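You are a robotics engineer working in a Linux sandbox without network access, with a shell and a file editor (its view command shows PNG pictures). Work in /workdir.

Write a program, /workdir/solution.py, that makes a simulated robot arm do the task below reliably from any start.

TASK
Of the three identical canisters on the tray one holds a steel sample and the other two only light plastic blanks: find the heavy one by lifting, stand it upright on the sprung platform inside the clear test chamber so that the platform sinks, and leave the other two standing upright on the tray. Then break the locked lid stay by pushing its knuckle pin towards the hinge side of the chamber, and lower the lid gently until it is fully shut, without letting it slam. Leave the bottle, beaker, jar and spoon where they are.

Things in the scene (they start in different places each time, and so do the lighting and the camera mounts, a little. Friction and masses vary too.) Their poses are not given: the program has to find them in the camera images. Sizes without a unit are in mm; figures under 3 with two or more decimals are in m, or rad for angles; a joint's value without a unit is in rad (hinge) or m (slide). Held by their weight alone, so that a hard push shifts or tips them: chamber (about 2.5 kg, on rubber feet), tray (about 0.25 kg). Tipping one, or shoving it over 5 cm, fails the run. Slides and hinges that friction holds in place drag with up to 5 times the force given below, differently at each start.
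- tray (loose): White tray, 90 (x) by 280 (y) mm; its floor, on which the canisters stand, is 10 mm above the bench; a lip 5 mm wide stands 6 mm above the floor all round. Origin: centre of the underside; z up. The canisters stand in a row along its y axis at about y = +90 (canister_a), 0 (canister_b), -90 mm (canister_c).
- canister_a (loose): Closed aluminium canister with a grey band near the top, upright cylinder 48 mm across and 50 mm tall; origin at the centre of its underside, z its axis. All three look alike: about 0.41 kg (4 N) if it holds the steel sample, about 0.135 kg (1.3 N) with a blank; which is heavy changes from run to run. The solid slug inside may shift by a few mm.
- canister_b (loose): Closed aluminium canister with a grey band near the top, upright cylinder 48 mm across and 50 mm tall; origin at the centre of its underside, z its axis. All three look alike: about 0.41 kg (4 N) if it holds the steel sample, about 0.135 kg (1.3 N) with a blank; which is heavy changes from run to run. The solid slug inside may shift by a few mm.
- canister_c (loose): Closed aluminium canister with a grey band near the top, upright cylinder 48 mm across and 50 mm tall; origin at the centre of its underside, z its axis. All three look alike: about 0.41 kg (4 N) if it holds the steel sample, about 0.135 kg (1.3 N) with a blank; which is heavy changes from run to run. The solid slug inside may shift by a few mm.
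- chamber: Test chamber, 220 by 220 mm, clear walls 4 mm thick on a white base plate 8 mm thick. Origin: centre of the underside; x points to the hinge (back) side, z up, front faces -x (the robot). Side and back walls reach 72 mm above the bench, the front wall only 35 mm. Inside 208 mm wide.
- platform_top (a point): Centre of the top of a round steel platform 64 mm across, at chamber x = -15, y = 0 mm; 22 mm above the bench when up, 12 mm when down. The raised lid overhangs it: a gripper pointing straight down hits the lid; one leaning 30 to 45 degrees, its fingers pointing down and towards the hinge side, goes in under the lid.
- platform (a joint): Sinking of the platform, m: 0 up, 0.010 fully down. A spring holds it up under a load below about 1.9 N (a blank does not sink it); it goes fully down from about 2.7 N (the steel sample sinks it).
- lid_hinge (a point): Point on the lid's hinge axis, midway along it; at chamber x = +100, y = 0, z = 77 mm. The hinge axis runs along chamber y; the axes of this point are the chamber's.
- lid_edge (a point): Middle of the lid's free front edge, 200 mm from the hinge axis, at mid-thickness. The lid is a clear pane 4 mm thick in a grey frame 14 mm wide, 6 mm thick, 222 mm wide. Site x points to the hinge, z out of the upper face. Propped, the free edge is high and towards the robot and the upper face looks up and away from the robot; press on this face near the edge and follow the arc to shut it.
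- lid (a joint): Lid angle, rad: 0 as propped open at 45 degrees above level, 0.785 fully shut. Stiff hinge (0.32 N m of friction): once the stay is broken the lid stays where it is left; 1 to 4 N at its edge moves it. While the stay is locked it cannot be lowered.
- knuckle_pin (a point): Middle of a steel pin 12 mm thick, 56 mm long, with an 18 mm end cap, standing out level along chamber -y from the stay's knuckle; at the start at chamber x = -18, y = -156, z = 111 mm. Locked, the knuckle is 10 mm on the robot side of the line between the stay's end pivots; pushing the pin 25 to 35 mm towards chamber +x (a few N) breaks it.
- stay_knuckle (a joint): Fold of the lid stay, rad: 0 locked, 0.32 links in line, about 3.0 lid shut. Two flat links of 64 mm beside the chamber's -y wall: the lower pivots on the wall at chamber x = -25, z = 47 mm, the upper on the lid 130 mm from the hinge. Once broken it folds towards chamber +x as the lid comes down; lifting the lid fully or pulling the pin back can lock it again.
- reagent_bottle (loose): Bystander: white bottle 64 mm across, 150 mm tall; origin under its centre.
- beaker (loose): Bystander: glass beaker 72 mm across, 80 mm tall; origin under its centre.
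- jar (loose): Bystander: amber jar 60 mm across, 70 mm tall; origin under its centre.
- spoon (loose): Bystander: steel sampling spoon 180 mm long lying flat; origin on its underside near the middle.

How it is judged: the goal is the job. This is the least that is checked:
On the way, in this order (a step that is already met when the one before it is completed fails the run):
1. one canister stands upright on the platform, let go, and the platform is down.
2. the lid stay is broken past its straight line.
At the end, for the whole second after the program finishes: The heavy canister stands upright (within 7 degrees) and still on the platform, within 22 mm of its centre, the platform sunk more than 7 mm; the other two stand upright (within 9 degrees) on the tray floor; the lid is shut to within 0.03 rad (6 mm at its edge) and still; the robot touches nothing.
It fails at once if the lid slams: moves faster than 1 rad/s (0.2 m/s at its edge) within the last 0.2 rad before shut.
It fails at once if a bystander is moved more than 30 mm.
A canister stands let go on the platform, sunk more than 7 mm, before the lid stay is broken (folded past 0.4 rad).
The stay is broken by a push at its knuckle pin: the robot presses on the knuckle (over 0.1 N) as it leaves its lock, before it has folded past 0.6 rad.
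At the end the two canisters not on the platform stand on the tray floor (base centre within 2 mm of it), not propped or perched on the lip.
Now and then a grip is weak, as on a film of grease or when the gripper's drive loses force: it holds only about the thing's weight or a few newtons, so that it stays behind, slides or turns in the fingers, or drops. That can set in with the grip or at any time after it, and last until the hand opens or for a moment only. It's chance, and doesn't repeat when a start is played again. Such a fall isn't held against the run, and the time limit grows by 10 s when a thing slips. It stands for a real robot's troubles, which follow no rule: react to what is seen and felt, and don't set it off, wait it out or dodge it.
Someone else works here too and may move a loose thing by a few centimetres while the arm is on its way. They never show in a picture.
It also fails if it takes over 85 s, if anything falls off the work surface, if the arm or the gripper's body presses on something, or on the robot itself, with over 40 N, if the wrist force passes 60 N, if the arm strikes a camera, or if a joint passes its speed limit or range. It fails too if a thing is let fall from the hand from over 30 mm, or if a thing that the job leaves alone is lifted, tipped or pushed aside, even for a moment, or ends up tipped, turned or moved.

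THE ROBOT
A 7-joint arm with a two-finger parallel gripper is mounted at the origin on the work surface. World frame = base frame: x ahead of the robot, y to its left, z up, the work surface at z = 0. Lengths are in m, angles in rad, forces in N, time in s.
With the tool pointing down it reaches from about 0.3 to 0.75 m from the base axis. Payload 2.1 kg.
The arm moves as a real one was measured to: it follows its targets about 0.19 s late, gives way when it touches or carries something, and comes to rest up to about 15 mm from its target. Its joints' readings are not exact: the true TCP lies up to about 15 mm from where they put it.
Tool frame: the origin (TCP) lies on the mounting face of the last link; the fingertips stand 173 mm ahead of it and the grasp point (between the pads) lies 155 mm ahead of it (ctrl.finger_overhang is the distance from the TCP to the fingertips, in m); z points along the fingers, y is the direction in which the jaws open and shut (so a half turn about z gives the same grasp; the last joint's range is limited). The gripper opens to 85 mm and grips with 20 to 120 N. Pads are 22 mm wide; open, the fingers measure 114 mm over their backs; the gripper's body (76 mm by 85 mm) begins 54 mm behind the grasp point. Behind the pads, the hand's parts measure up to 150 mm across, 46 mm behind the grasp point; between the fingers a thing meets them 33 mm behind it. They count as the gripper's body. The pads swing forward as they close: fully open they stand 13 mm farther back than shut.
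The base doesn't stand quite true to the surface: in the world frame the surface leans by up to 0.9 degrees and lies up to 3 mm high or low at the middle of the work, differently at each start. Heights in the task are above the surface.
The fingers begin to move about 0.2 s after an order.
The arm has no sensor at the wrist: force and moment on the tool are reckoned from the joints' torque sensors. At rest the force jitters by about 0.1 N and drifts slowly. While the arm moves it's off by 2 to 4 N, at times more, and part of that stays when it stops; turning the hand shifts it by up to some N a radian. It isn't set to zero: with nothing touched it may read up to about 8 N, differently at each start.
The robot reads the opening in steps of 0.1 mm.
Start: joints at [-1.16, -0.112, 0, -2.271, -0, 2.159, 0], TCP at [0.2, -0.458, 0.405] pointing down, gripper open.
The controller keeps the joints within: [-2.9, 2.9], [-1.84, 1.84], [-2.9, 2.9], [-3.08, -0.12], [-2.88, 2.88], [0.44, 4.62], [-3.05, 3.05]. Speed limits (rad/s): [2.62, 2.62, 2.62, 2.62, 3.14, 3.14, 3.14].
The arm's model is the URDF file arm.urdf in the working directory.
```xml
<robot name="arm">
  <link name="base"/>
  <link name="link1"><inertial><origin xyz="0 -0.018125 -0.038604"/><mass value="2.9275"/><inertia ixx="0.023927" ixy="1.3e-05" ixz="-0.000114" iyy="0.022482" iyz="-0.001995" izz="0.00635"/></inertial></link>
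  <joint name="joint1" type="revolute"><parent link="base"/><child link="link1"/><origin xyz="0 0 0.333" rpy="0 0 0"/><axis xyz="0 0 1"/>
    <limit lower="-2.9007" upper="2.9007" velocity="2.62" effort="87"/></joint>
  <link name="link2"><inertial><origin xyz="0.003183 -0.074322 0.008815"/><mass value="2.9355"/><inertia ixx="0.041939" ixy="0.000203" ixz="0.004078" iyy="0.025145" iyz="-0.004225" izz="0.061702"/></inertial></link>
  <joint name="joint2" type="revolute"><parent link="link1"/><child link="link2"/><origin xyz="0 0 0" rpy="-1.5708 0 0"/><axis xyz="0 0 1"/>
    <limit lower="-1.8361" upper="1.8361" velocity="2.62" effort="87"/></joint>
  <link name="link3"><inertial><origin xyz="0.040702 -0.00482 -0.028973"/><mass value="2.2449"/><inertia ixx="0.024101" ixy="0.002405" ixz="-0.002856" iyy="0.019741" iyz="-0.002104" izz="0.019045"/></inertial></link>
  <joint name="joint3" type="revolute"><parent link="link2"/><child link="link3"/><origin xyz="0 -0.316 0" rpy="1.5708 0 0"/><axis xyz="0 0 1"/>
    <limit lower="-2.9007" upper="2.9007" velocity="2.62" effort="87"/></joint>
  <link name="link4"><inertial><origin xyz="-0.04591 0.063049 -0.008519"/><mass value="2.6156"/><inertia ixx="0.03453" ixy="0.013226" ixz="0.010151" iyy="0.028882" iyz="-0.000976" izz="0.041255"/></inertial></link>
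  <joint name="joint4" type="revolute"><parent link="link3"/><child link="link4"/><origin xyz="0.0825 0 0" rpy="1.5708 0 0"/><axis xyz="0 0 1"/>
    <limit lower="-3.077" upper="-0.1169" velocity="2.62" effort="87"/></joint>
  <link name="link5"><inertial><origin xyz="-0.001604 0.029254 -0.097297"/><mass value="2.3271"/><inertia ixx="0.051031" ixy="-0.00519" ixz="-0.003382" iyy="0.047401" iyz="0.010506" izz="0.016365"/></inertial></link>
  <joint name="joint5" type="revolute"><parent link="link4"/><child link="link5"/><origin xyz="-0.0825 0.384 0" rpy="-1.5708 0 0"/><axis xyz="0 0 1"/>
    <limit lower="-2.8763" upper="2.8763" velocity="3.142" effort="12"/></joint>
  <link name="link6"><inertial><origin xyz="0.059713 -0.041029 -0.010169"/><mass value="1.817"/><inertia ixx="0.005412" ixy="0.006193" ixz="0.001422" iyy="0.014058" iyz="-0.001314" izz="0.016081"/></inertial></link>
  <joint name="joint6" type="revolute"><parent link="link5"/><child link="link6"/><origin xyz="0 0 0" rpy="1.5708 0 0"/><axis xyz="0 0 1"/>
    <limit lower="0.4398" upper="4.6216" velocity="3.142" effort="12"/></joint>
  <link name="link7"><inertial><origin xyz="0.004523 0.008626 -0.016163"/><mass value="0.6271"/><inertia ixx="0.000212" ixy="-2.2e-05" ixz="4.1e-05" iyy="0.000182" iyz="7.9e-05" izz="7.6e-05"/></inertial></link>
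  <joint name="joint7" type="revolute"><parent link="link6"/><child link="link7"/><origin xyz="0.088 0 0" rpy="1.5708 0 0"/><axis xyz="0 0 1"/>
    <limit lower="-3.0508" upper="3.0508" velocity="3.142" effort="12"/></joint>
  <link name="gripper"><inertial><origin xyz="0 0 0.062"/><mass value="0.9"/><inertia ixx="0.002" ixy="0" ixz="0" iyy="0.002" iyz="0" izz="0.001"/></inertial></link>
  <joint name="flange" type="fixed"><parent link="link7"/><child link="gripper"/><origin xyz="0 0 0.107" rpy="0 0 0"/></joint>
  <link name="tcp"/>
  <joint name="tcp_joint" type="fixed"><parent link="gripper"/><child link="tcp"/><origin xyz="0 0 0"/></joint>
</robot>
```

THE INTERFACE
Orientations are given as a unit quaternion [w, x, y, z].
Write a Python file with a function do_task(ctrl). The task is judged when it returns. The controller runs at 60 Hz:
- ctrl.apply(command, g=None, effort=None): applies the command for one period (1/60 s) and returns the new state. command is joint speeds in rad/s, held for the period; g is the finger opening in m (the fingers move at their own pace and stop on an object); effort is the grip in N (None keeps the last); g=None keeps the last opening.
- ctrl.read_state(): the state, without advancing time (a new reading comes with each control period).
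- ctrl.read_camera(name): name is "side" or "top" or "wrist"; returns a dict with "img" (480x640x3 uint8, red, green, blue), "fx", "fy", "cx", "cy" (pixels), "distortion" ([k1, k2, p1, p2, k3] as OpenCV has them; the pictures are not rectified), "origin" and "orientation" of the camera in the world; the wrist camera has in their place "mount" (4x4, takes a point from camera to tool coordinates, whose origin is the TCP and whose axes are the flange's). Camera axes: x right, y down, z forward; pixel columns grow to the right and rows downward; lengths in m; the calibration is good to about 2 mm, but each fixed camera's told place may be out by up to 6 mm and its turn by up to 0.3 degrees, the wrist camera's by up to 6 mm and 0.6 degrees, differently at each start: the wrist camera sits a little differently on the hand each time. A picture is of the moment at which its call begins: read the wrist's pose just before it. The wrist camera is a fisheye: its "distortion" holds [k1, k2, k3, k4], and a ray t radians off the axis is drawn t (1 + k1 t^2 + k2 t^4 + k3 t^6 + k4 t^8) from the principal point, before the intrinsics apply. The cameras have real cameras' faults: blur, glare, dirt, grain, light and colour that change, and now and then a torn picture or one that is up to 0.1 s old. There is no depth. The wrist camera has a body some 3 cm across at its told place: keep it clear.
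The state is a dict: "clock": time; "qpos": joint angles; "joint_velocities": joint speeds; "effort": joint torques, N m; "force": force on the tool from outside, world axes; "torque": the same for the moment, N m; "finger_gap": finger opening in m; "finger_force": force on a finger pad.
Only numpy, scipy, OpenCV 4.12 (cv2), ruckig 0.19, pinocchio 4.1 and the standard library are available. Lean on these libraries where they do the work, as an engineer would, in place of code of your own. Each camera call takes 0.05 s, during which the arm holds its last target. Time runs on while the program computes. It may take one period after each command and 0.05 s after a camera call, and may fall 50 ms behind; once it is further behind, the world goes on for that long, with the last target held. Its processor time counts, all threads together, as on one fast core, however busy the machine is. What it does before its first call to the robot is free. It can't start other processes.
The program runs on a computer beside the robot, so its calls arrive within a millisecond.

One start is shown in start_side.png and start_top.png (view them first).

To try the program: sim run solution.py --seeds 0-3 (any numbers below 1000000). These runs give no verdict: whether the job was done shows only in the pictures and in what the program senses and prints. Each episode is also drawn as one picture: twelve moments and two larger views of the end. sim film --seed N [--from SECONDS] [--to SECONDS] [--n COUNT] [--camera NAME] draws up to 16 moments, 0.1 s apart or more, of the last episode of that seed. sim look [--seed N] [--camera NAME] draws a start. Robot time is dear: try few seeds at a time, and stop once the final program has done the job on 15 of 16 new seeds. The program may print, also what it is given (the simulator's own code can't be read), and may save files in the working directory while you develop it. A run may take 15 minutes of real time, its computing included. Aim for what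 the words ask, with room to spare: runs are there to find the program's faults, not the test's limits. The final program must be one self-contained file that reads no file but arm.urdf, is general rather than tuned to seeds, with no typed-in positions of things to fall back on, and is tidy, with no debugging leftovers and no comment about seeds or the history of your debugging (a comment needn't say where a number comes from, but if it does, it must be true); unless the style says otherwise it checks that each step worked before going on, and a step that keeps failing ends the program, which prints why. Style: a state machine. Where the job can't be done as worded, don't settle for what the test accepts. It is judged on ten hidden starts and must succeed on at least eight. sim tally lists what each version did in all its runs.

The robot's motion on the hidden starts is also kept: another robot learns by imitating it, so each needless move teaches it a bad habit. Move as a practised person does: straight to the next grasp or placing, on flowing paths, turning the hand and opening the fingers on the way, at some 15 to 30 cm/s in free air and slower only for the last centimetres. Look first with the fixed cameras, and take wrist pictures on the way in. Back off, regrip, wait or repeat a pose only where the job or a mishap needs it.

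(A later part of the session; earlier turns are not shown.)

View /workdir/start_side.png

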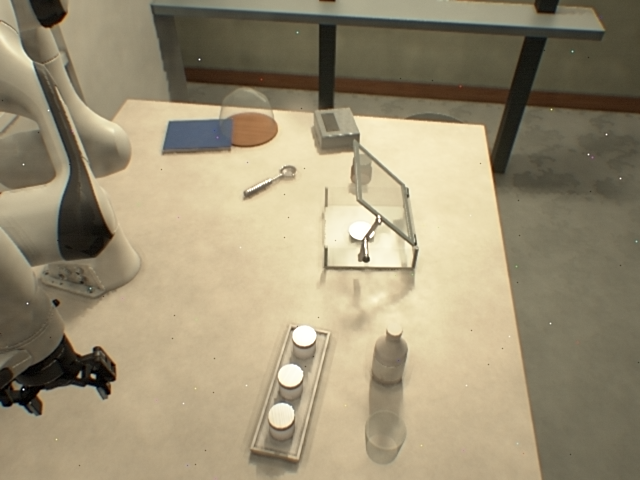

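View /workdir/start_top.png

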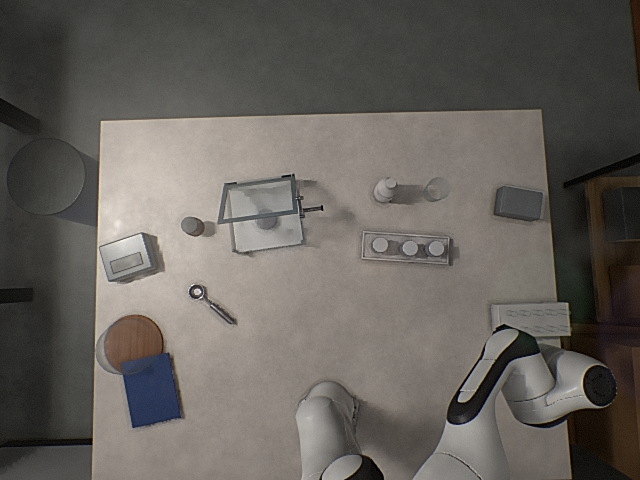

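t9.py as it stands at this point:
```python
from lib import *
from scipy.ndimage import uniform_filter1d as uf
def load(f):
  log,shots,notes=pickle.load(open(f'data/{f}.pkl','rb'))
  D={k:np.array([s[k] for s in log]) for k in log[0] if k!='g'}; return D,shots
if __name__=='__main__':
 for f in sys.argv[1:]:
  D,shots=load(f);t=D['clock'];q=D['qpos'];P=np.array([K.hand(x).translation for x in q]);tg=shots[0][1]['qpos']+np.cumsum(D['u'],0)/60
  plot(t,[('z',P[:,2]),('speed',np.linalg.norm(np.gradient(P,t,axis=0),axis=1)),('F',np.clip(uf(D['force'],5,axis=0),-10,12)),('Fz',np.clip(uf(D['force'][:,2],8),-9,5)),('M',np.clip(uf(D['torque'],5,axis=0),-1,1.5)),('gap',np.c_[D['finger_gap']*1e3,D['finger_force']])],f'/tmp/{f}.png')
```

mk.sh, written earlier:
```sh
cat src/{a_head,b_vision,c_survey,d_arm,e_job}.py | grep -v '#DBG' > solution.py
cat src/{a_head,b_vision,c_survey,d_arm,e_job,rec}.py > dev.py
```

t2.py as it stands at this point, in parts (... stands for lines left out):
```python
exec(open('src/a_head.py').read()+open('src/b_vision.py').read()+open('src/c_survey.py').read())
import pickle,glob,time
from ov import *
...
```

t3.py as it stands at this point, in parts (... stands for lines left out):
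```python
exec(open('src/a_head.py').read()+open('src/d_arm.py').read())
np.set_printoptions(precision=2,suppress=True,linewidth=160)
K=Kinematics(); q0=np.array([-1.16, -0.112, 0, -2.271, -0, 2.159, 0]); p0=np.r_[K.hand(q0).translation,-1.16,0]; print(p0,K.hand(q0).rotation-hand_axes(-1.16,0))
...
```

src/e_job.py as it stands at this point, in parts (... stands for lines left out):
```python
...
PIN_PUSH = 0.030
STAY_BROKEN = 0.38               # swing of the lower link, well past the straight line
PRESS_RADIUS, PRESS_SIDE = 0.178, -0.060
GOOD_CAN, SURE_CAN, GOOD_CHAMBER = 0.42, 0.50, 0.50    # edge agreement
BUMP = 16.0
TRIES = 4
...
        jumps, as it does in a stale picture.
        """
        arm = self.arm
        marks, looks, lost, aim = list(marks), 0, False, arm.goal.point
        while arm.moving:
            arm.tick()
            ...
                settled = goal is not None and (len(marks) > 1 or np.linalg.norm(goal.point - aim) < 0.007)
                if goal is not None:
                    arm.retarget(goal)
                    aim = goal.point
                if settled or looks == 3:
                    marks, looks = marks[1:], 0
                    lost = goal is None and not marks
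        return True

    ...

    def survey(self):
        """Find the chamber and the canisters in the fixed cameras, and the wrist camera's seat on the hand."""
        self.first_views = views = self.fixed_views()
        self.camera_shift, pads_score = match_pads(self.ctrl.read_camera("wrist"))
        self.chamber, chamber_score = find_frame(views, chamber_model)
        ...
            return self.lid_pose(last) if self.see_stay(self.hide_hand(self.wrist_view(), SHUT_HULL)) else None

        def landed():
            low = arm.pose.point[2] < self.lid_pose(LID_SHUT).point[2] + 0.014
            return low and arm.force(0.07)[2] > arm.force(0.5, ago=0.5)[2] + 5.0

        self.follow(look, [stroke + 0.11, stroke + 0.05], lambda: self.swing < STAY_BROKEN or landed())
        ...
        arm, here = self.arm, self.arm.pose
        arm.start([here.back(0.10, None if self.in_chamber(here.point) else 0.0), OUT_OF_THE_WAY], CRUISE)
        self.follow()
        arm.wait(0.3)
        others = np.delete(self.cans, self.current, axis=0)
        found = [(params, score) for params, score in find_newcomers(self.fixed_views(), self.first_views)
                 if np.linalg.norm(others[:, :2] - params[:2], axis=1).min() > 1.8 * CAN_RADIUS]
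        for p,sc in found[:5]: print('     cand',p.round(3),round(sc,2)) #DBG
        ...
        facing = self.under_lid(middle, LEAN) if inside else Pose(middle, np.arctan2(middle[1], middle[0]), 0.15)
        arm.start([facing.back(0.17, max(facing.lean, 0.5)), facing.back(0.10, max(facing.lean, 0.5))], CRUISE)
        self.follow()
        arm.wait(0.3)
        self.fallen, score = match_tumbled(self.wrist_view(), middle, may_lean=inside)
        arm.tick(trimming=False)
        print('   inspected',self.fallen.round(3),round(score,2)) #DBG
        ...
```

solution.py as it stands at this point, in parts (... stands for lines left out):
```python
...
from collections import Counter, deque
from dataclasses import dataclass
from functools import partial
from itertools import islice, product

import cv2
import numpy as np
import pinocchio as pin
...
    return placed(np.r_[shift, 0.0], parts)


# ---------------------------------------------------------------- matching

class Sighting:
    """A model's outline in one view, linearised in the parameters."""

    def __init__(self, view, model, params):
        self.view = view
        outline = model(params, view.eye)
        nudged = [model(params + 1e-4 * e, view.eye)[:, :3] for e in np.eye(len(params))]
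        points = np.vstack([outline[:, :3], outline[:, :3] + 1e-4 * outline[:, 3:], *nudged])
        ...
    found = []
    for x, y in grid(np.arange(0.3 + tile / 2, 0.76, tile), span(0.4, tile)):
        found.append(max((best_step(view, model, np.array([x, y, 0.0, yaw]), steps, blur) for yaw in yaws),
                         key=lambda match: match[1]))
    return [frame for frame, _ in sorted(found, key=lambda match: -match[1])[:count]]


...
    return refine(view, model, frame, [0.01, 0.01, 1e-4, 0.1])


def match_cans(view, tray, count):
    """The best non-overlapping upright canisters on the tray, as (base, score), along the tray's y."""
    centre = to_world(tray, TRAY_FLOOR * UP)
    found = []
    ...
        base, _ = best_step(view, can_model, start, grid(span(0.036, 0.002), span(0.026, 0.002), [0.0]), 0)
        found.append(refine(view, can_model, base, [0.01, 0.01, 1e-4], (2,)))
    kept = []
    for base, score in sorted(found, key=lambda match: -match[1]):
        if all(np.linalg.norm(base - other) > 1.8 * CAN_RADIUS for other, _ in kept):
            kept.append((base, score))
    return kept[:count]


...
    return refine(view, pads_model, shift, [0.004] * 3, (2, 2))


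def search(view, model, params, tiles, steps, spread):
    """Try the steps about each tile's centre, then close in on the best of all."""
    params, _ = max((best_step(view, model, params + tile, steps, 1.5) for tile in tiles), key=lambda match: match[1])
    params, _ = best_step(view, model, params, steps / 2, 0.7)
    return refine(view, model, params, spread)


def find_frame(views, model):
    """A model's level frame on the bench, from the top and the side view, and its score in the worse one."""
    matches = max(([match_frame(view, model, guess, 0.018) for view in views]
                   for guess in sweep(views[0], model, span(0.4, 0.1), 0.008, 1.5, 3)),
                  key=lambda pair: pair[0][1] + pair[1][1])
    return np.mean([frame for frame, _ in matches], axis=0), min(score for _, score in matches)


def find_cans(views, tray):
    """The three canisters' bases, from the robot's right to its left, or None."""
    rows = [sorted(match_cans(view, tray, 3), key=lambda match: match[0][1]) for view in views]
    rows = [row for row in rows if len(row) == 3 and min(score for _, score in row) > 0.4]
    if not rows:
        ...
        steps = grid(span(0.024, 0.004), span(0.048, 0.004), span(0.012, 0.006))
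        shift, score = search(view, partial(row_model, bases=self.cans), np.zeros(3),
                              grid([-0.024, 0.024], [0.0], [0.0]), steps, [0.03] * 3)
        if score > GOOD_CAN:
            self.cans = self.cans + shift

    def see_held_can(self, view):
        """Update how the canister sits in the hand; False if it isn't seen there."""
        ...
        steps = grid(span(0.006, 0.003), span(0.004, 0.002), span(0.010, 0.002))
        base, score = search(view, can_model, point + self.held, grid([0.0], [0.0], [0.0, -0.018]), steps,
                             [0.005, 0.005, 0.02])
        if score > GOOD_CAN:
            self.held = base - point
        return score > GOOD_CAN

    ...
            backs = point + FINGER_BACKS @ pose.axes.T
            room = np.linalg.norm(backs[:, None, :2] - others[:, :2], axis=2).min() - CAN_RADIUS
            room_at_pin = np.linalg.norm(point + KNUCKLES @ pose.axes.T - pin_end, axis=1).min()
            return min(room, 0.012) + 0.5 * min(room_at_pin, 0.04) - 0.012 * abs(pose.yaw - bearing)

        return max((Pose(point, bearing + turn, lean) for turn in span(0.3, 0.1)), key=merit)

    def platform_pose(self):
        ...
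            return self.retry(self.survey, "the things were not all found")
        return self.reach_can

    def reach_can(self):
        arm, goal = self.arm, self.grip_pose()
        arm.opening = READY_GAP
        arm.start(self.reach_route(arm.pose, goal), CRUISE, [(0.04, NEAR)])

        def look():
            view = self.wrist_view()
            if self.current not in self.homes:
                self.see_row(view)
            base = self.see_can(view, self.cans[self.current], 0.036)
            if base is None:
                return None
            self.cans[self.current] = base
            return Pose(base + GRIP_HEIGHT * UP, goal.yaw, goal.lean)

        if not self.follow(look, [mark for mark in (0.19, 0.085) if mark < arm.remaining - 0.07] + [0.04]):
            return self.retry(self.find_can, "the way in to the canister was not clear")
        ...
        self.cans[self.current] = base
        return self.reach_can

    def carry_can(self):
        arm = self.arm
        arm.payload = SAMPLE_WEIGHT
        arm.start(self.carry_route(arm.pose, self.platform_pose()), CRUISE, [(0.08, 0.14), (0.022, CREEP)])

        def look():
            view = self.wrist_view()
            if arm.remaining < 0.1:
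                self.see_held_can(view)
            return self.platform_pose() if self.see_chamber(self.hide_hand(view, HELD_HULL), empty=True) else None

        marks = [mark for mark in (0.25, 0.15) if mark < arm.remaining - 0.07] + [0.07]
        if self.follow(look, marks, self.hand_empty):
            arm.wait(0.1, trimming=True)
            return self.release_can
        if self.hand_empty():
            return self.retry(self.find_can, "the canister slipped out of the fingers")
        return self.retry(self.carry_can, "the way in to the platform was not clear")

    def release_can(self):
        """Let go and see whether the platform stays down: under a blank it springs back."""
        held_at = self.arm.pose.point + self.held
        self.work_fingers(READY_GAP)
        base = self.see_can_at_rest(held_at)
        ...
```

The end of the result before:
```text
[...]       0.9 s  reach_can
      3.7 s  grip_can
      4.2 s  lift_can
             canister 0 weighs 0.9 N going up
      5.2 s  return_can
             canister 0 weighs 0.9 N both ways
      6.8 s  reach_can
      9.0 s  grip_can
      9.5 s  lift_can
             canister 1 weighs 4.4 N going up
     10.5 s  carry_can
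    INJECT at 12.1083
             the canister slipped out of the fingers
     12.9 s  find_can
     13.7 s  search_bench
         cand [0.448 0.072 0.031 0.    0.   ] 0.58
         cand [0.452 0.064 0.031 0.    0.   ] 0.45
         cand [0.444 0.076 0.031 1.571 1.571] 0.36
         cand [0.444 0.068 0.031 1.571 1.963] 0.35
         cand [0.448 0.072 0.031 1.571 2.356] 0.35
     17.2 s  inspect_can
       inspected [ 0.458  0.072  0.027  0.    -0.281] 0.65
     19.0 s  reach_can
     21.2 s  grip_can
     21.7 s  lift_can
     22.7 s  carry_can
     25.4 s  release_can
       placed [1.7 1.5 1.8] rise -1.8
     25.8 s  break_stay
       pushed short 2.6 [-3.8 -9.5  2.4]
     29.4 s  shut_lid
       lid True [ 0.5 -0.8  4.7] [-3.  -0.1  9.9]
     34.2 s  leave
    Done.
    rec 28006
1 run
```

```bash
cd /workdir; python3 - <<'E'
s=open('src/c_survey.py').read()
a=s.index("def find_frame");b=s.index("def find_cans")
s=s[:a]+'''def find_frame(views, model):
    """A model's level frame on the bench, swept for in the first view and averaged over those that see it; or None."""
    matches = max(([match_frame(view, model, guess) for view in views] for guess in sweep(views[0], model)),
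                  key=lambda pair: pair[0][1] + pair[1][1])
    frames = [frame for frame, score in matches if score > 0.45]
    return np.mean(frames, axis=0) if frames else None


'''+s[b:]
a=s.index("def sweep");b=s.index("def match_cans")
s='''def sweep(view, model):
    """The best three level frames for a model within the arm's reach."""
    tile = 0.16
    steps = grid(span(tile / 2, 0.008), span(tile / 2, 0.008), [0.0], [0.0])
    found = [max((best_step(view, model, np.array([x, y, 0.0, yaw]), steps, 1.5) for yaw in span(0.4, 0.1)), key=SCORE)
             for x, y in grid(np.arange(0.3 + tile / 2, 0.76, tile), span(0.4, tile))]
    return [frame for frame, _ in sorted(found, key=SCORE)[-3:]]


def match_frame(view, model, guess):
    steps = grid(span(0.018, 0.003), span(0.018, 0.003), [0.0], span(0.09, 0.03))
    frame, _ = best_step(view, model, guess, steps, 1.0)
    return refine(view, model, frame, [0.01, 0.01, 1e-4, 0.1])


'''+s[b:]
a=s.index("def search(");b=s.index("def find_frame")
srch=s[a:b]; s=s[:a]+s[b:]
s=srch+"# ---------------------------------------------------------------- finding things\n\n"+s
s=s.replace("key=lambda match: match[1]","key=SCORE").replace("key=lambda match: -match[1]","key=SCORE, reverse=True")
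s=s.replace('''def match_cans(view, tray, count):
    """The best non-overlapping upright canisters on the tray, as (base, score), along the tray's y."""''','''def match_cans(view, tray):
    """The best three upright canisters on the tray that don't overlap, as (base, score)."""''').replace("kept[:count]","kept[:3]").replace("match_cans(view, tray, 3)","match_cans(view, tray)")
open('src/c_survey.py','w').write(s)
s=open('src/b_vision.py').read()
s=s.replace("- matching\n\n","- matching\n# A match is a pair (parameters, score).\n\nSCORE = itemgetter(1)\n\n\n")
s=s.replace("        self.view = view\n","        self.view = view\n")
open('src/b_vision.py','w').write(s)
s=open('src/a_head.py').read()
s=s.replace("import islice, product\n","import islice, product\nfrom operator import itemgetter\n")
open('src/a_head.py','w').write(s)

s=open('src/e_job.py').read()
a=s.index("        self.first_views = views =");b=s.index("    def reach_can")
s=s[:a]+'''        self.first_views = self.fixed_views()
        shift, score = match_pads(self.ctrl.read_camera("wrist"))
        if score < 0.7:
            shift, score = match_pads(self.ctrl.read_camera("wrist"))
        if score > 0.55:
            self.camera_shift = shift
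        views = self.first_views[::-1] if self.setbacks.total() % 2 else self.first_views
        self.chamber, tray = find_frame(views, chamber_model), find_frame(views, tray_model)
        self.cans = None if tray is None else find_cans(views, tray)
        print('   ',self.camera_shift.round(4),round(score,2),self.chamber,tray) #DBG
        self.arm.tick(trimming=False)
        if self.chamber is None or self.cans is None:
            return self.retry(self.survey, "the things were not all found")
        return self.reach_can

'''+s[b:]
s=s.replace("marks, looks, lost, aim = list(marks), 0, False, arm.goal.point","marks, looks, aim = list(marks), 0, arm.goal.point\n        seen_at, lost = None, False")
s=s.replace("                    aim = goal.point\n","                    aim, seen_at = goal.point, arm.clock\n")
s=s.replace("lost = goal is None and not marks","lost = not marks and (seen_at is None or seen_at < arm.clock - 1.0)")
s=s.replace("- 0.012 * abs(pose.yaw - bearing)","- 0.04 * (pose.yaw - bearing) ** 2").replace("for turn in span(0.3, 0.1)), key=merit)","for turn in span(0.6, 0.1)), key=merit)")
s=s.replace('''        def look():
            view = self.wrist_view()
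            if self.current not in self.homes:''','''        def look():
            nonlocal goal
            view = self.wrist_view()
            if self.current not in self.homes:''')
s=s.replace('''            return Pose(base + GRIP_HEIGHT * UP, goal.yaw, goal.lean)
''','''            shift = base + GRIP_HEIGHT * UP - goal.point
            goal = self.grip_pose() if np.linalg.norm(shift) > 0.02 else goal.moved(shift)
            return goal
''')
s=s.replace('''        if score > GOOD_CAN:
            self.held = base - point
        return score > GOOD_CAN''','''        if score > HELD_CAN:
            self.held = base - point
        return score > HELD_CAN''').replace("GOOD_CAN, SURE_CAN, GOOD_CHAMBER = 0.42, 0.50, 0.50    # edge agreement","HELD_CAN, GOOD_CAN, SURE_CAN, GOOD_CHAMBER = 0.35, 0.42, 0.50, 0.50    # match scores")
a=s.index("    def carry_can");b=s.index("    def release_can")
s=s[:a]+'''    def carry_can(self):
        arm = self.arm
        inside = self.in_chamber(arm.pose.point) and arm.pose.point[2] < self.chamber[2] + 0.11
        arm.payload = SAMPLE_WEIGHT
        arm.start(self.carry_route(arm.pose, self.platform_pose()), CRUISE, [(0.08, 0.14), (0.022, CREEP)])

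        def look():
            view = self.wrist_view()
            if arm.remaining < 0.1:
                self.see_held_can(view)
            seen = self.see_chamber(self.hide_hand(view, HELD_HULL), empty=True)
            return self.platform_pose() if seen or inside else None

        self.follow(look, [mark for mark in (0.25, 0.15) if mark < arm.remaining - 0.07] + [0.07], self.hand_empty)
        if self.hand_empty():
            return self.retry(self.find_can, "the canister slipped out of the fingers")
        if arm.remaining > 0.02:
            return self.retry(self.carry_can, "the way in to the platform was not clear")
        arm.wait(0.1, trimming=True)
        return self.release_can

'''+s[b:]
s=s.replace('''        arm.wait(0.3)
        others = np.delete''','''        arm.wait(0.3)
        self.see_chamber(self.hide_hand(self.wrist_view(), HAND_HULL), empty=True)
        others = np.delete''')
s=s.replace("[2] + 0.014\n","[2] + 0.02\n")
open('src/e_job.py','w').write(s)
E
bash mk.sh; cat > t18.py <<'E'
from t9 import *
import io,contextlib
rng=np.random.default_rng(0);bad=n=0
for f in sorted(glob.glob('data/r*.pkl')):
  D,shots=load(f[5:-4]);V=[View(k) for _,_,k in shots[:2]];shift=match_pads(shots[2][2])[0]
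  ch=find_frame(V,chamber_model);cans=find_cans(V,find_frame(V,tray_model));c2=find_cans(V[::-1],find_frame(V[::-1],tray_model))
  print(f,np.abs(cans-c2).max().round(3),np.abs(ch-find_frame(V[::-1],chamber_model)).max().round(3),end=' ')
  j=Job.__new__(Job);j.arm=type('A',(),{'clock':0});j.chamber=ch
  for _,st,k in shots[3:6]:
    v=View(k,campose(st,k,shift))
    def go(c):
      j.cans=c.copy()
      with contextlib.redirect_stdout(io.StringIO()): j.see_row(v);return j.see_can(v,j.cans[0],.036)
    ref=go(cans);e=[]
    for i in range(8):
      a=rng.uniform(0,6.28);d=.032*np.array([np.cos(a),np.sin(a),0]);c=cans+d*(1 if i%2 else np.array([[1],[0],[0]]));b=go(c)
      e.append(99 if b is None else np.linalg.norm(b-ref)*1e3)
    print(np.sort(e)[-2:].round(),end=' ')
  print()
E
python3 t18.py; cat solution.py | sed -n '/^# -* the job/,$p'
```

```text
data/r18052.pkl 0.0 0.0 [1. 1.] [ 0. 90.] [ 0. 92.] 
data/r28006.pkl 0.0 0.0 [0. 0.] [0. 0.] [0. 0.] 
data/r31558.pkl 0.0 0.0 [0. 0.] [0. 0.] [0. 0.] 
data/r47156.pkl 0.0 0.001 [1. 1.] [0. 0.] [1. 1.] 
data/r50886.pkl 0.0 0.0 [1. 1.] [0. 0.] [0. 0.] 
data/r66065.pkl 0.001 0.001 [1. 1.] [0. 0.] [1. 1.] 
data/r73045.pkl 0.001 0.0 [2. 3.] [0. 1.] [0. 0.] 
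data/r7495.pkl 0.0 0.0 [1. 1.] [0. 0.] [0. 0.] 
data/r84917.pkl 0.0 0.0 [0. 1.] [0. 0.] [0. 0.] 
data/r87616.pkl 0.001 0.0 [0. 1.] [0. 0.] [0. 0.] 
data/r8972.pkl 0.004 0.002 [0. 0.] [0. 0.] [0. 0.] 
# ---------------------------------------------------------------- the job

CRUISE, NEAR, CREEP = 0.26, 0.06, 0.035
LEAN, LEAST_LEAN = 0.67, 0.63    # lets the hand in under the raised lid, so canisters are gripped leaning
SLANT = 0.35                     # of the way down to a canister in the open
GRIP_HEIGHT = 0.040              # keeps the knuckles above the neighbouring canisters
READY_GAP = 0.070                # lets the fingers in between the canisters
CARRY_HEIGHT = 0.132             # takes a held canister over the chamber's corner posts
HEFT = 0.035
BLANK_WEIGHT, SAMPLE_WEIGHT = 1.3, 4.0
HEAVY = (BLANK_WEIGHT + SAMPLE_WEIGHT) / 2
REVERSAL = 2.0                   # the force reading lags the motion: this much more load going up than going down
FINGER_BACK, FINGERTIP_HALF, FINGERTIP_AHEAD = 0.0145, 0.008, 0.0184    # of the shut fingers
PIN_PUSH = 0.030
STAY_BROKEN = 0.38               # swing of the lower link, well past the straight line
PRESS_RADIUS, PRESS_SIDE = 0.178, -0.060
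HELD_CAN, GOOD_CAN, SURE_CAN, GOOD_CHAMBER = 0.35, 0.42, 0.50, 0.50    # match scores
BUMP = 16.0
TRIES = 4
OUT_OF_THE_WAY = Pose(np.array([0.27, 0.0, 0.25]), 0.0, 0.0)

# Points on the hand, from the grasp point in the tool's axes.
HAND_HULL = np.array([[x, side * y, z] for side in (-1, 1) for x, y, z in
                      [(-0.038, 0.045, -0.125), (0.03, 0.045, -0.155), (-0.02, 0.08, -0.105), (-0.02, 0.075, -0.04)]])
HELD_HULL = np.vstack([HAND_HULL, grid([-0.046], [-0.026, 0.026], [0.016]), grid([-0.012], [-0.04, 0.04], [0.018])])
SHUT_HULL = np.vstack([HAND_HULL, grid([-0.012], [-0.016, 0.016], [0.02])])
FINGER_BACKS = grid([-0.012, 0.0, 0.012], [-0.05, 0.05], [-0.03, -0.015, 0.0, 0.008])
KNUCKLES = grid([0.02], [-0.07, 0.07], [-0.10, -0.07, -0.04])


class Failure(Exception):
    pass


class Job:
    """The state machine: each state is a method that does one step, checks it, and returns the next state."""

    def __init__(self, ctrl, kinematics):
        self.ctrl = ctrl
        self.arm = Arm(ctrl, kinematics)
        self.setbacks = Counter()
        self.camera_shift = np.zeros(3)
        self.first_views = self.chamber = None
        self.swing = STAY_LOCKED
        self.cans = None        # where each canister's base last stood
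        self.homes = {}         # where each stood on the tray
        self.weights = {}
        self.blanks = set()     # those that did not sink the platform
        self.current = 0
        self.tare = None        # upward force read with the hand empty, going down
        self.rest = None        # the hand's pose as it gripped
        self.fallen = None      # middle and attitude of a dropped canister
        self.held = None        # the held canister's base, from the grasp point

    def run(self):
        state = self.survey
        while state is not None:
            print(f"{self.arm.clock:5.1f} s  {state.__name__}")
            state = state()

    def retry(self, state, why):
        self.setbacks[why] += 1
        if self.setbacks[why] >= TRIES:
            raise Failure(f"{why}, {TRIES} times")
        print(f"         {why}")
        return state

    # ---- moving and feeling

    def follow(self, look=None, marks=(), stop=None):
        """Run the started path. Returns False, with the arm braked, on a bump, on stop(), or with the goal unseen.

        look() is called as each mark (a distance from the path's end) is passed, and gives the
        corrected goal or None. It is called again if it saw nothing, or if the last mark's goal
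        jumps, as it does in a stale picture.
        """
        arm = self.arm
        marks, looks, aim = list(marks), 0, arm.goal.point
        seen_at, lost = None, False
        while arm.moving:
            arm.tick()
            force = arm.force(0.05)
            bumped = (arm.clock > arm.started + 0.5 and np.linalg.norm(force) > BUMP
                      and np.linalg.norm(force - arm.force(0.3, ago=1.2)) > BUMP)
            if bumped or lost or (stop is not None and stop()):
                arm.brake()
                return False
            if marks and arm.remaining < marks[0]:
                goal, looks = look(), looks + 1
                settled = goal is not None and (len(marks) > 1 or np.linalg.norm(goal.point - aim) < 0.007)
                if goal is not None:
                    arm.retarget(goal)
                    aim, seen_at = goal.point, arm.clock
                if settled or looks == 3:
                    marks, looks = marks[1:], 0
                    lost = not marks and (seen_at is None or seen_at < arm.clock - 1.0)
        return True

    def work_fingers(self, opening):
        """Order an opening and wait until the fingers have stopped."""
        arm = self.arm
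        arm.opening, arm.payload = opening, 0.0
        arm.wait(0.25)
        gaps = deque(maxlen=4)
        for _ in range(90):
            arm.tick(trimming=False)
            gaps.append(arm.state["finger_gap"])
            if len(gaps) == gaps.maxlen and np.ptp(gaps) < 0.0004:
                break

    def hand_empty(self):
        return abs(self.arm.state["finger_gap"] - 2 * CAN_RADIUS) > 0.008

    def load(self, seconds):
        return self.tare - self.arm.force(seconds)[2]

    # ---- seeing

    def fixed_views(self):
        return [View(self.ctrl.read_camera(name)) for name in ("top", "side")]

    def wrist_view(self):
        hand = self.arm.kinematics.hand(self.ctrl.read_state()["qpos"]).homogeneous
        shot = self.ctrl.read_camera("wrist")
        mount = np.array(shot["mount"])
        mount[:3, 3] -= self.camera_shift + GRASP_POINT * UP
        return View(shot, hand @ mount)

    def hide_hand(self, view, hull):
        hand = self.arm.hand
        view.hide(hull @ hand.rotation.T + hand.translation)
        return view

    def see_can(self, view, guess, reach, needed=GOOD_CAN):
        """The base of an upright canister near the guess, or None."""
        steps = grid(span(reach, reach / 11), span(reach, reach / 11), span(0.012, 0.003))
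        base, score = search(view, can_model, guess, np.zeros((1, 3)), steps, [0.02] * 3)
        return base if score > needed else None

    def see_can_at_rest(self, guess):
        for _ in range(3):
            base = self.see_can(self.wrist_view(), guess, 0.016)
            if base is not None:
                return base
        return None

    def see_row(self, view):
        """Shift all three canisters as one, for the error of the fixed cameras or a moved tray."""
        steps = grid(span(0.024, 0.004), span(0.048, 0.004), span(0.012, 0.006))
        shift, score = search(view, partial(row_model, bases=self.cans), np.zeros(3),
                              grid([-0.024, 0.024], [0.0], [0.0]), steps, [0.03] * 3)
        if score > GOOD_CAN:
            self.cans = self.cans + shift
            self.chamber[2] += shift[2]

    def see_held_can(self, view):
        """Update how the canister sits in the hand; False if it isn't seen there."""
        point = self.arm.pose.point
        steps = grid(span(0.010, 0.002), span(0.008, 0.002), span(0.010, 0.002))
        base, score = search(view, can_model, point + self.held, grid([0.0], [0.0], [0.0, -0.018]), steps,
                             [0.02] * 3)
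        if score > HELD_CAN:
            self.held = base - point
        return score > HELD_CAN

    def see_chamber(self, view, empty):
        """Update the chamber's frame, searching more widely if it isn't where it was."""
        model = partial(chamber_model, empty=empty)
        steps = grid(span(0.012, 0.004), span(0.012, 0.004), span(0.012, 0.004), span(0.04, 0.04))
        for reach, needed in ((0.0, GOOD_CHAMBER + 0.12), (0.028, GOOD_CHAMBER)):
            tiles = grid(span(reach, 0.028), span(reach, 0.028), [0.0], [0.0])
            frame, score = search(view, model, self.chamber, tiles, steps, [0.02, 0.02, 0.01, 0.03])
            if score > needed:
                self.chamber = frame
                return True
        return False

    def see_stay(self, view):
        """Update the stay's swing and the chamber's frame, all but its height, which can't be told from above."""
        guess = np.r_[self.chamber, self.swing]
        steps = grid(span(0.012, 0.004), span(0.012, 0.004), [0.0], span(0.03, 0.03), span(0.06, 0.06))
        swings = grid([0.0], [0.0], [0.0], [0.0], np.array([STAY_LOCKED, 0.3, 0.48, 0.66, 0.84, 1.02]) - self.swing)
        for reach, needed in ((0.0, GOOD_CHAMBER + 0.08), (0.028, GOOD_CHAMBER)):
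            shifts = grid(span(reach, 0.028), span(reach, 0.028), [0.0], [0.0], [0.0])
            found, score = search(view, partial(chamber_model, empty=False), guess, shifts if reach else swings,
                                  steps, [0.02, 0.02, 0.0005, 0.03, 0.3])
            if score > needed:
                self.chamber, self.swing = found[:4], found[4]
                return True
        return False

    # ---- poses and routes

    def in_chamber(self, point):
        return np.abs(to_local(self.chamber, point)[:2]).max() < 0.11

    def at_chamber(self, point, turn, lean):
        return Pose(to_world(self.chamber, np.asarray(point, float)), self.chamber[3] + turn, lean)

    def under_lid(self, point, lean):
        turn = np.clip(np.arctan2(point[1], point[0]) - self.chamber[3], -0.15, 0.15)
        return Pose(point, self.chamber[3] + turn, lean)

    def grip_pose(self):
        """Fingers pointing away from the robot's base, turned as far as neighbours and the knuckle pin demand."""
        point = self.cans[self.current] + GRIP_HEIGHT * UP
        if self.in_chamber(point):
            return self.under_lid(point, LEAN)
        others = np.delete(self.cans, self.current, axis=0)
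        pin_end = to_world(self.chamber, stay_geometry(self.swing)[0] - [0.0, PIN_LENGTH / 2, 0.0])
        bearing = np.arctan2(point[1], point[0])
        lean = Pose(point, bearing, LEAN).back(0.04, SLANT).reachable().lean

        def merit(pose):
            backs = point + FINGER_BACKS @ pose.axes.T
            room = np.linalg.norm(backs[:, None, :2] - others[:, :2], axis=2).min() - CAN_RADIUS
            room_at_pin = np.linalg.norm(point + KNUCKLES @ pose.axes.T - pin_end, axis=1).min()
            return min(room, 0.012) + 0.5 * min(room_at_pin, 0.04) - 0.04 * (pose.yaw - bearing) ** 2

        return max((Pose(point, bearing + turn, lean) for turn in span(0.6, 0.1)), key=merit)

    def platform_pose(self):
        """The hand's pose with the held canister on the sunk platform."""
        point = to_world(self.chamber, PLATFORM - (PLATFORM_TRAVEL + 0.002) * UP) - self.held[2] * UP
        return self.under_lid(point, max(self.rest.lean, LEAST_LEAN))

    def doorway(self, outside, inside):
        """Waypoints from above a pose in the open, round the stay, to the chamber's open front."""
        x, y, _ = to_local(self.chamber, outside.point)
        route = [outside.moved((self.chamber[2] + CARRY_HEIGHT - 0.008 - outside.point[2]) * UP)]
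        if y < -0.12:
            corner = [min(x, -0.115), max(y, -0.2), CARRY_HEIGHT]
            route.append(self.at_chamber(corner, outside.yaw / 2 - self.chamber[3], inside.lean))
        return route + [self.at_chamber([-0.12, -0.02, CARRY_HEIGHT], inside.yaw - self.chamber[3], inside.lean)]

    def reach_route(self, here, goal):
        slant = goal.lean if self.in_chamber(goal.point) else SLANT
        if self.in_chamber(here.point):
            route = [here.back(0.05)] if self.in_chamber(goal.point) else [here.back(0.11)]
        elif here.point[2] < goal.point[2] + 0.03:
            route = [here.back(0.06, SLANT)]
        else:
            route = []
        above = goal.back(0.07, slant)
        if not route:
            above = above.moved(0.2 * (here.point - above.point))
        return route + [above, goal.back(0.04, slant), goal]

    def carry_route(self, here, goal):
        route = [] if self.in_chamber(here.point) else self.doorway(here, goal)
        return route + [goal.moved(0.045 * UP - 0.005 * rot_z(goal.yaw)[:, 0]), goal.moved(0.02 * UP), goal]

    def pin_pose(self, push):
        """The shut fingers' back against the pin, that far into its push; the hand leans clear of the lid."""
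        centre, _ = stay_geometry(np.arcsin(np.sin(STAY_LOCKED) + max(push, 0.0) / STAY_LINK))
        return self.at_chamber(centre + [min(push, 0.0) - PIN_RADIUS - FINGER_BACK, 0.0, -0.004], np.pi / 2, 0.28)

    def pin_route(self, here):
        if self.in_chamber(here.point) and here.lean > 0.4:
            route = [here.back(0.12), self.at_chamber([-0.135, -0.12, 0.17], 0.9, 0.15)]
        elif here.point[2] > 0.2:
            route = [self.at_chamber([-0.08, -0.175, 0.28], np.pi / 2, 0.15)]
        else:
            route = []
        return route + [self.pin_pose(-0.04).back(0.04)] + [self.pin_pose(push) for push in (-0.015, 0.01, PIN_PUSH)]

    def lid_pose(self, angle):
        """The shut fingertips on the lid's upper face at that angle."""
        out, normal = lid_axes(angle)
        contact = HINGE + PRESS_RADIUS * out + 0.002 * normal
        return self.at_chamber(contact + [FINGERTIP_HALF, PRESS_SIDE, FINGERTIP_AHEAD], np.pi / 2, 0.0)

    def lid_route(self, here):
        """Up past the lid's side, or off its face, to above its raised edge."""
        over = self.at_chamber([-0.012, -0.08, 0.275], np.pi / 2, 0.0)
        if self.in_chamber(here.point):
            return [here.moved((over.point[2] - here.point[2]) * UP), over]
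        off_the_pin = here.moved(-0.02 * rot_z(self.chamber[3])[:, 0]).back(0.012)
        return [off_the_pin, self.at_chamber([-0.02, -0.175, 0.275], np.pi / 2, 0.12), over]

    # ---- states

    def survey(self):
        """Find the chamber and the canisters in the fixed cameras, and the wrist camera's seat on the hand."""
        self.first_views = self.fixed_views()
        shift, score = match_pads(self.ctrl.read_camera("wrist"))
        if score < 0.7:
            shift, score = match_pads(self.ctrl.read_camera("wrist"))
        if score > 0.55:
            self.camera_shift = shift
        views = self.first_views[::-1] if self.setbacks.total() % 2 else self.first_views
        self.chamber, tray = find_frame(views, chamber_model), find_frame(views, tray_model)
        self.cans = None if tray is None else find_cans(views, tray)
        self.arm.tick(trimming=False)
        if self.chamber is None or self.cans is None:
< truncated lines 307-328 >
... mark < arm.remaining - 0.07] + [0.04]):
            return self.retry(self.find_can, "the way in to the canister was not clear")
        arm.wait(0.15, trimming=True)
        self.tare = arm.force(0.9)[2]
        return self.grip_can

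    def grip_can(self):
        arm = self.arm
        base = self.see_can(self.wrist_view(), self.cans[self.current], 0.016)
        if base is not None:
            self.cans[self.current] = base
        if np.linalg.norm(self.cans[self.current] + GRIP_HEIGHT * UP - arm.pose.point) > 0.011:
            return self.retry(self.reach_can, "the canister was not between the pads")
        self.work_fingers(0.0)
        if self.hand_empty():
            return self.retry(self.find_can, "the fingers did not close on the canister")
        self.rest = arm.pose
        self.held = self.cans[self.current] - self.rest.point
        self.homes.setdefault(self.current, self.rest.point * [1, 1, 0] + self.cans[self.current] * UP)
        if self.rest.lean < LEAST_LEAN - 0.2:
            self.fallen = np.r_[self.cans[self.current] + CAN_HEIGHT / 2 * UP, 0.0, 0.0]
            return self.retry(self.stand_can_up, "the canister stands too near the base for a leaning grip")
        return self.lift_can

    def lift_can(self):
        """The force reading is only true on average while the arm moves, so the weight is taken on the way up."""
        arm, gripped_at = self.arm, self.held[2]
        arm.payload = HEAVY
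        arm.start([self.rest.moved(HEFT * UP)], 0.045)
        aloft = 0.0
        while arm.moving or aloft == 0.0 and arm.clock < arm.started + 2.0:
            arm.tick()
            aloft += DT * (arm.pose.point[2] > self.rest.point[2] + 0.003)
        arm.wait(0.1, trimming=True)
        weight = self.load(aloft + 0.1) - REVERSAL
        if self.hand_empty():
            return self.retry(self.find_can, "the canister slipped out of the fingers")
        if not any(self.see_held_can(self.wrist_view()) for _ in range(2)) or self.held[2] < gripped_at - 0.007:
            return self.retry(self.put_down_to_regrip, "the canister slid in the fingers")
        if self.current in self.blanks:
            return self.return_can
        if self.weights.get(self.current, 0.0) > HEAVY:
            return self.carry_can
        self.weights[self.current] = weight
        print(f"         canister {self.current} weighs {weight:.1f} N going up")
        return self.carry_can if weight > HEAVY + 0.5 else self.return_can

    def put_down_to_regrip(self):
        arm = self.arm
        height = max(self.cans[self.current][2] - self.held[2], self.rest.point[2])
        arm.start([self.rest.moved((height - self.rest.point[2]) * UP)], CREEP)
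        carrying = arm.force(0.3)[2]
        self.follow(stop=lambda: self.hand_empty() or arm.force(0.1)[2] > carrying + 8)
        return self.find_can

    def return_can(self):
        """Stand the canister where it was, weighing it again on the way down."""
        arm, here = self.arm, self.arm.pose
        arm.payload = BLANK_WEIGHT
        home = self.homes[self.current] - (self.held[2] + 0.0015) * UP
        hefted = np.linalg.norm((home - here.point)[:2]) < 0.012
        if hefted:
            goal = Pose(home, self.rest.yaw, self.rest.lean)
            arm.start([goal], 0.045)
        else:
            goal = Pose(home, np.arctan2(home[1], home[0]), self.rest.lean)
            way_out = self.doorway(goal, here)[::-1] if self.in_chamber(here.point) else [goal.moved(0.07 * UP)]
            arm.start([here.moved(0.02 * UP)] + way_out + [goal.moved(0.03 * UP), goal], CRUISE, [(0.025, CREEP)])
        sinking, weighed = 0.0, not hefted or self.current in self.blanks

        def stop():
            nonlocal sinking, weighed
            height = arm.pose.point[2]
            sinking += DT * (height < here.point[2] - 0.002)
            if not weighed and height < home[2] + 0.011:
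                weighed = True
                self.weights[self.current] = (self.weights[self.current] + self.load(sinking)) / 2
                print(f"         canister {self.current} weighs {self.weights[self.current]:.1f} N both ways")
            return self.hand_empty() or (weighed and self.is_sample(self.current))

        if not self.follow(stop=stop):
            if self.hand_empty() or not self.is_sample(self.current):
                return self.retry(self.find_can, "the canister was not brought down to the tray")
            return self.carry_can
        arm.wait(0.1, trimming=True)
        self.work_fingers(READY_GAP)
        base = self.see_can_at_rest(self.homes[self.current])
        if base is None or abs(base[2] - self.homes[self.current][2]) > 0.006:
            return self.retry(self.find_can, "the canister does not stand on the tray")
        self.cans[self.current] = base
        return self.choose_can

    def is_sample(self, can):
        return can not in self.blanks and self.weights[can] > HEAVY

    def choose_can(self):
        """The next one not yet weighed; after that, the heaviest that the platform has not turned down."""
        left = [can for can in range(3) if can not in self.blanks]
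        if not left:
            raise Failure("no canister sinks the platform")
        self.current = max(left, key=lambda can: self.weights.get(can, np.inf))
        if self.current in self.weights:
            self.weights[self.current] = np.inf
        return self.reach_can

    def carry_can(self):
        arm = self.arm
        inside = self.in_chamber(arm.pose.point) and arm.pose.point[2] < self.chamber[2] + 0.11
        arm.payload = SAMPLE_WEIGHT
        arm.start(self.carry_route(arm.pose, self.platform_pose()), CRUISE, [(0.08, 0.14), (0.022, CREEP)])

        def look():
            view = self.wrist_view()
            if arm.remaining < 0.1:
                self.see_held_can(view)
            seen = self.see_chamber(self.hide_hand(view, HELD_HULL), empty=True)
            return self.platform_pose() if seen or inside else None

        self.follow(look, [mark for mark in (0.25, 0.15) if mark < arm.remaining - 0.07] + [0.07], self.hand_empty)
        if self.hand_empty():
            return self.retry(self.find_can, "the canister slipped out of the fingers")
        if arm.remaining > 0.02:
            return self.retry(self.carry_can, "the way in to the platform was not clear")
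        arm.wait(0.1, trimming=True)
        return self.release_can

    def release_can(self):
        """Let go and see whether the platform stays down: under a blank it springs back."""
        held_at = self.arm.pose.point + self.held
        self.work_fingers(READY_GAP)
        base = self.see_can_at_rest(held_at)
        if base is None:
            return self.retry(self.find_can, "the canister does not stand on the platform")
        self.cans[self.current] = base
        off = to_local(self.chamber, base) - (PLATFORM - PLATFORM_TRAVEL * UP)
        if np.linalg.norm(off[:2]) > 0.014:
            return self.retry(self.reach_can, "the canister stands off the platform's centre")
        if off[2] + (base - held_at)[2] > 0.009:
            self.blanks.add(self.current)
            return self.retry(self.reach_can, "the platform did not sink")
        return self.break_stay

    def break_stay(self):
        arm, start = self.arm, self.arm.pose.point
        arm.start(self.pin_route(arm.pose), CRUISE, [(PIN_PUSH + 0.045, 0.12), (PIN_PUSH + 0.015, 0.05)])

        def shut_fingers_once_clear():
            if np.linalg.norm(arm.pose.point - start) > 0.06:
                arm.opening = 0.0
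            return False

        def look():
            view = self.hide_hand(self.wrist_view(), SHUT_HULL)
            return self.pin_pose(PIN_PUSH) if self.see_chamber(view, empty=False) else None

        if not self.follow(look, [0.12, 0.065], shut_fingers_once_clear):
            return self.retry(self.break_stay, "the way to the knuckle pin was not clear")
        arm.wait(0.15, trimming=True)
        short = to_local(self.chamber, self.pin_pose(PIN_PUSH).point)[0] - to_local(self.chamber, arm.pose.point)[0]
        if short > 0.010:
            return self.retry(self.break_stay, "the knuckle pin did not give way")
        self.swing = np.arcsin(np.sin(STAY_LOCKED) + (PIN_PUSH - short) / STAY_LINK)
        return self.shut_lid

    def shut_lid(self):
        """Check the stay on the way up, then press the lid down along its arc until it is felt to land."""
        arm = self.arm
        last = LID_SHUT + 0.08
        stroke = PRESS_RADIUS * last
        press = [self.lid_pose(angle) for angle in np.linspace(0.0, last, 7)]
        arm.start(self.lid_route(arm.pose) + [press[0].moved(0.03 * UP)] + press,
                  CRUISE, [(stroke + 0.012, 0.07), (0.04, CREEP)])

        def look():
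            return self.lid_pose(last) if self.see_stay(self.hide_hand(self.wrist_view(), SHUT_HULL)) else None

        def landed():
            low = arm.pose.point[2] < self.lid_pose(LID_SHUT).point[2] + 0.02
            return low and arm.force(0.07)[2] > arm.force(0.5, ago=0.5)[2] + 5.0

        self.follow(look, [stroke + 0.11, stroke + 0.05], lambda: self.swing < STAY_BROKEN or landed())
        if self.swing < STAY_BROKEN:
            return self.retry(self.break_stay, "the stay is still locked")
        return self.leave if landed() else self.retry(self.shut_lid, "the lid was not felt to land")

    def leave(self):
        self.arm.start([self.arm.pose.moved(0.06 * UP)], CRUISE)
        self.follow()
        self.arm.wait(LAG)
        return None

    # ---- states after a mishap

    def find_can(self):
        """Open the hand and see whether the canister still stands where it did."""
        self.work_fingers(READY_GAP)
        if np.linalg.norm(self.cans[self.current] - self.arm.pose.point) < 0.12:
            base = self.see_can(self.wrist_view(), self.cans[self.current], 0.016, SURE_CAN)
            if base is not None:
                self.cans[self.current] = base
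                return self.reach_can
        return self.search_bench

    def search_bench(self):
        """Draw the arm out of the fixed cameras' way and look for the canister."""
        arm, here = self.arm, self.arm.pose
        arm.start([here.back(0.10, None if self.in_chamber(here.point) else 0.0), OUT_OF_THE_WAY], CRUISE)
        self.follow()
        arm.wait(0.3)
        self.see_chamber(self.hide_hand(self.wrist_view(), HAND_HULL), empty=True)
        others = np.delete(self.cans, self.current, axis=0)
        found = [(params, score) for params, score in find_newcomers(self.fixed_views(), self.first_views)
                 if np.linalg.norm(others[:, :2] - params[:2], axis=1).min() > 1.8 * CAN_RADIUS]
        arm.tick(trimming=False)
        self.fallen, score = found[0]
        return self.inspect_can if score > 0.3 else self.retry(self.search_bench, "the canister was not found")

    def inspect_can(self):
        """Look at it from close by, to be sure of it and to see which way up it is."""
        arm, middle = self.arm, self.fallen[:3]
        inside = self.in_chamber(middle)
        facing = self.under_lid(middle, LEAN) if inside else Pose(middle, np.arctan2(middle[1], middle[0]), 0.15)
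        arm.start([facing.back(0.17, max(facing.lean, 0.5)), facing.back(0.10, max(facing.lean, 0.5))], CRUISE)
        self.follow()
        arm.wait(0.3)
        self.fallen, score = match_tumbled(self.wrist_view(), middle, may_lean=inside)
        arm.tick(trimming=False)
        if score < SURE_CAN:
            return self.retry(self.search_bench, "the canister was not found")
        self.cans[self.current] = self.fallen[:3] - CAN_HEIGHT / 2 * UP
        standing = tumbled_axes(self.fallen)[2, 2] > np.cos(0.2)
        return self.reach_can if standing else self.retry(self.grip_fallen_can, "the canister has fallen over")

    def fallen_pose(self):
        """Across a fallen canister's middle; in the open, leaning over its top end, to leave room to turn it up."""
        middle, axis = self.fallen[:3], tumbled_axes(self.fallen)[:, 2]
        bearing = np.arctan2(axis[1], axis[0])
        if self.in_chamber(middle):
            square_on = wrapped(4 * (bearing - self.chamber[3])) / 4
            return Pose(middle + 0.006 * UP, self.chamber[3] + np.clip(square_on, -0.3, 0.3), LEAN)
        radial = np.arctan2(middle[1], middle[0])
        lean = 0.0 if self.in_chamber(middle + 0.1 * axis) else -0.3
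        return Pose(middle + 0.004 * UP, radial + np.clip(wrapped(bearing - radial), -2.9, 2.9), lean)

    def grip_fallen_can(self):
        arm, goal = self.arm, self.fallen_pose()
        arm.opening = 0.08
        arm.start([goal.back(0.10), goal.back(0.08), goal], CRUISE, [(0.07, NEAR)])

        def look():
            steps = grid(span(0.02, 0.002), span(0.02, 0.002), span(0.008, 0.004), [0.0], span(0.2, 0.1))
            self.fallen, score = search(self.wrist_view(), tumbled_model, self.fallen, np.zeros((1, 5)), steps,
                                        [0.02, 0.02, 0.02, 0.01, 0.2])
            return self.fallen_pose() if score > SURE_CAN else None

        if not self.follow(look, [0.05]):
            return self.find_can
        arm.wait(0.15, trimming=True)
        self.work_fingers(0.0)
        return self.find_can if self.hand_empty() else self.stand_can_up

    def stand_can_up(self):
        """Take it to the free bench before the tray and let go as nearly upright as the hand can turn it."""
        arm, here = self.arm, self.arm.pose
        axis, middle = tumbled_axes(self.fallen)[:, 2] @ here.axes, (self.fallen[:3] - here.point) @ here.axes
        spot = min(self.homes.values(), key=lambda home: home[1]) - [0.11, 0.0, TRAY_FLOOR]
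        spot[1] = min(spot[1], -np.sqrt(max(0.5 ** 2 - spot[0] ** 2, 0.0)))
        goal = max((Pose(spot, np.arctan2(spot[1], spot[0]), lean) for lean in np.linspace(0.2, 0.92, 10)),
                   key=lambda pose: (pose.axes @ axis)[2])
        upright = abs((goal.axes @ axis)[2])
        height = CAN_HEIGHT / 2 * upright + CAN_RADIUS * np.sqrt(1 - upright ** 2)
        goal = goal.moved(height * UP - goal.axes @ middle)
        clear = here.moved((self.chamber[2] + CARRY_HEIGHT - here.point[2]) * UP)
        way_out = [here.moved(0.04 * UP)] + self.doorway(goal, here)[:0:-1] if self.in_chamber(here.point) else [clear]
        arm.payload = SAMPLE_WEIGHT
        arm.start(way_out + [goal.moved(0.11 * UP), goal.moved(0.04 * UP), goal], CRUISE, [(0.025, CREEP)])
        if self.follow(stop=self.hand_empty):
            arm.wait(0.15, trimming=True)
            self.work_fingers(0.085)
            arm.start([arm.pose.back(0.06, SLANT)], CRUISE)
            self.follow()
            arm.wait(0.4)
            self.cans[self.current] = spot
        return self.find_can


def do_task(ctrl):
    kinematics = Kinematics()
    try:
        Job(ctrl, kinematics).run()
        print("Done.")
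    except Failure as failure:
        print(f"Stopped: {failure}.")
```

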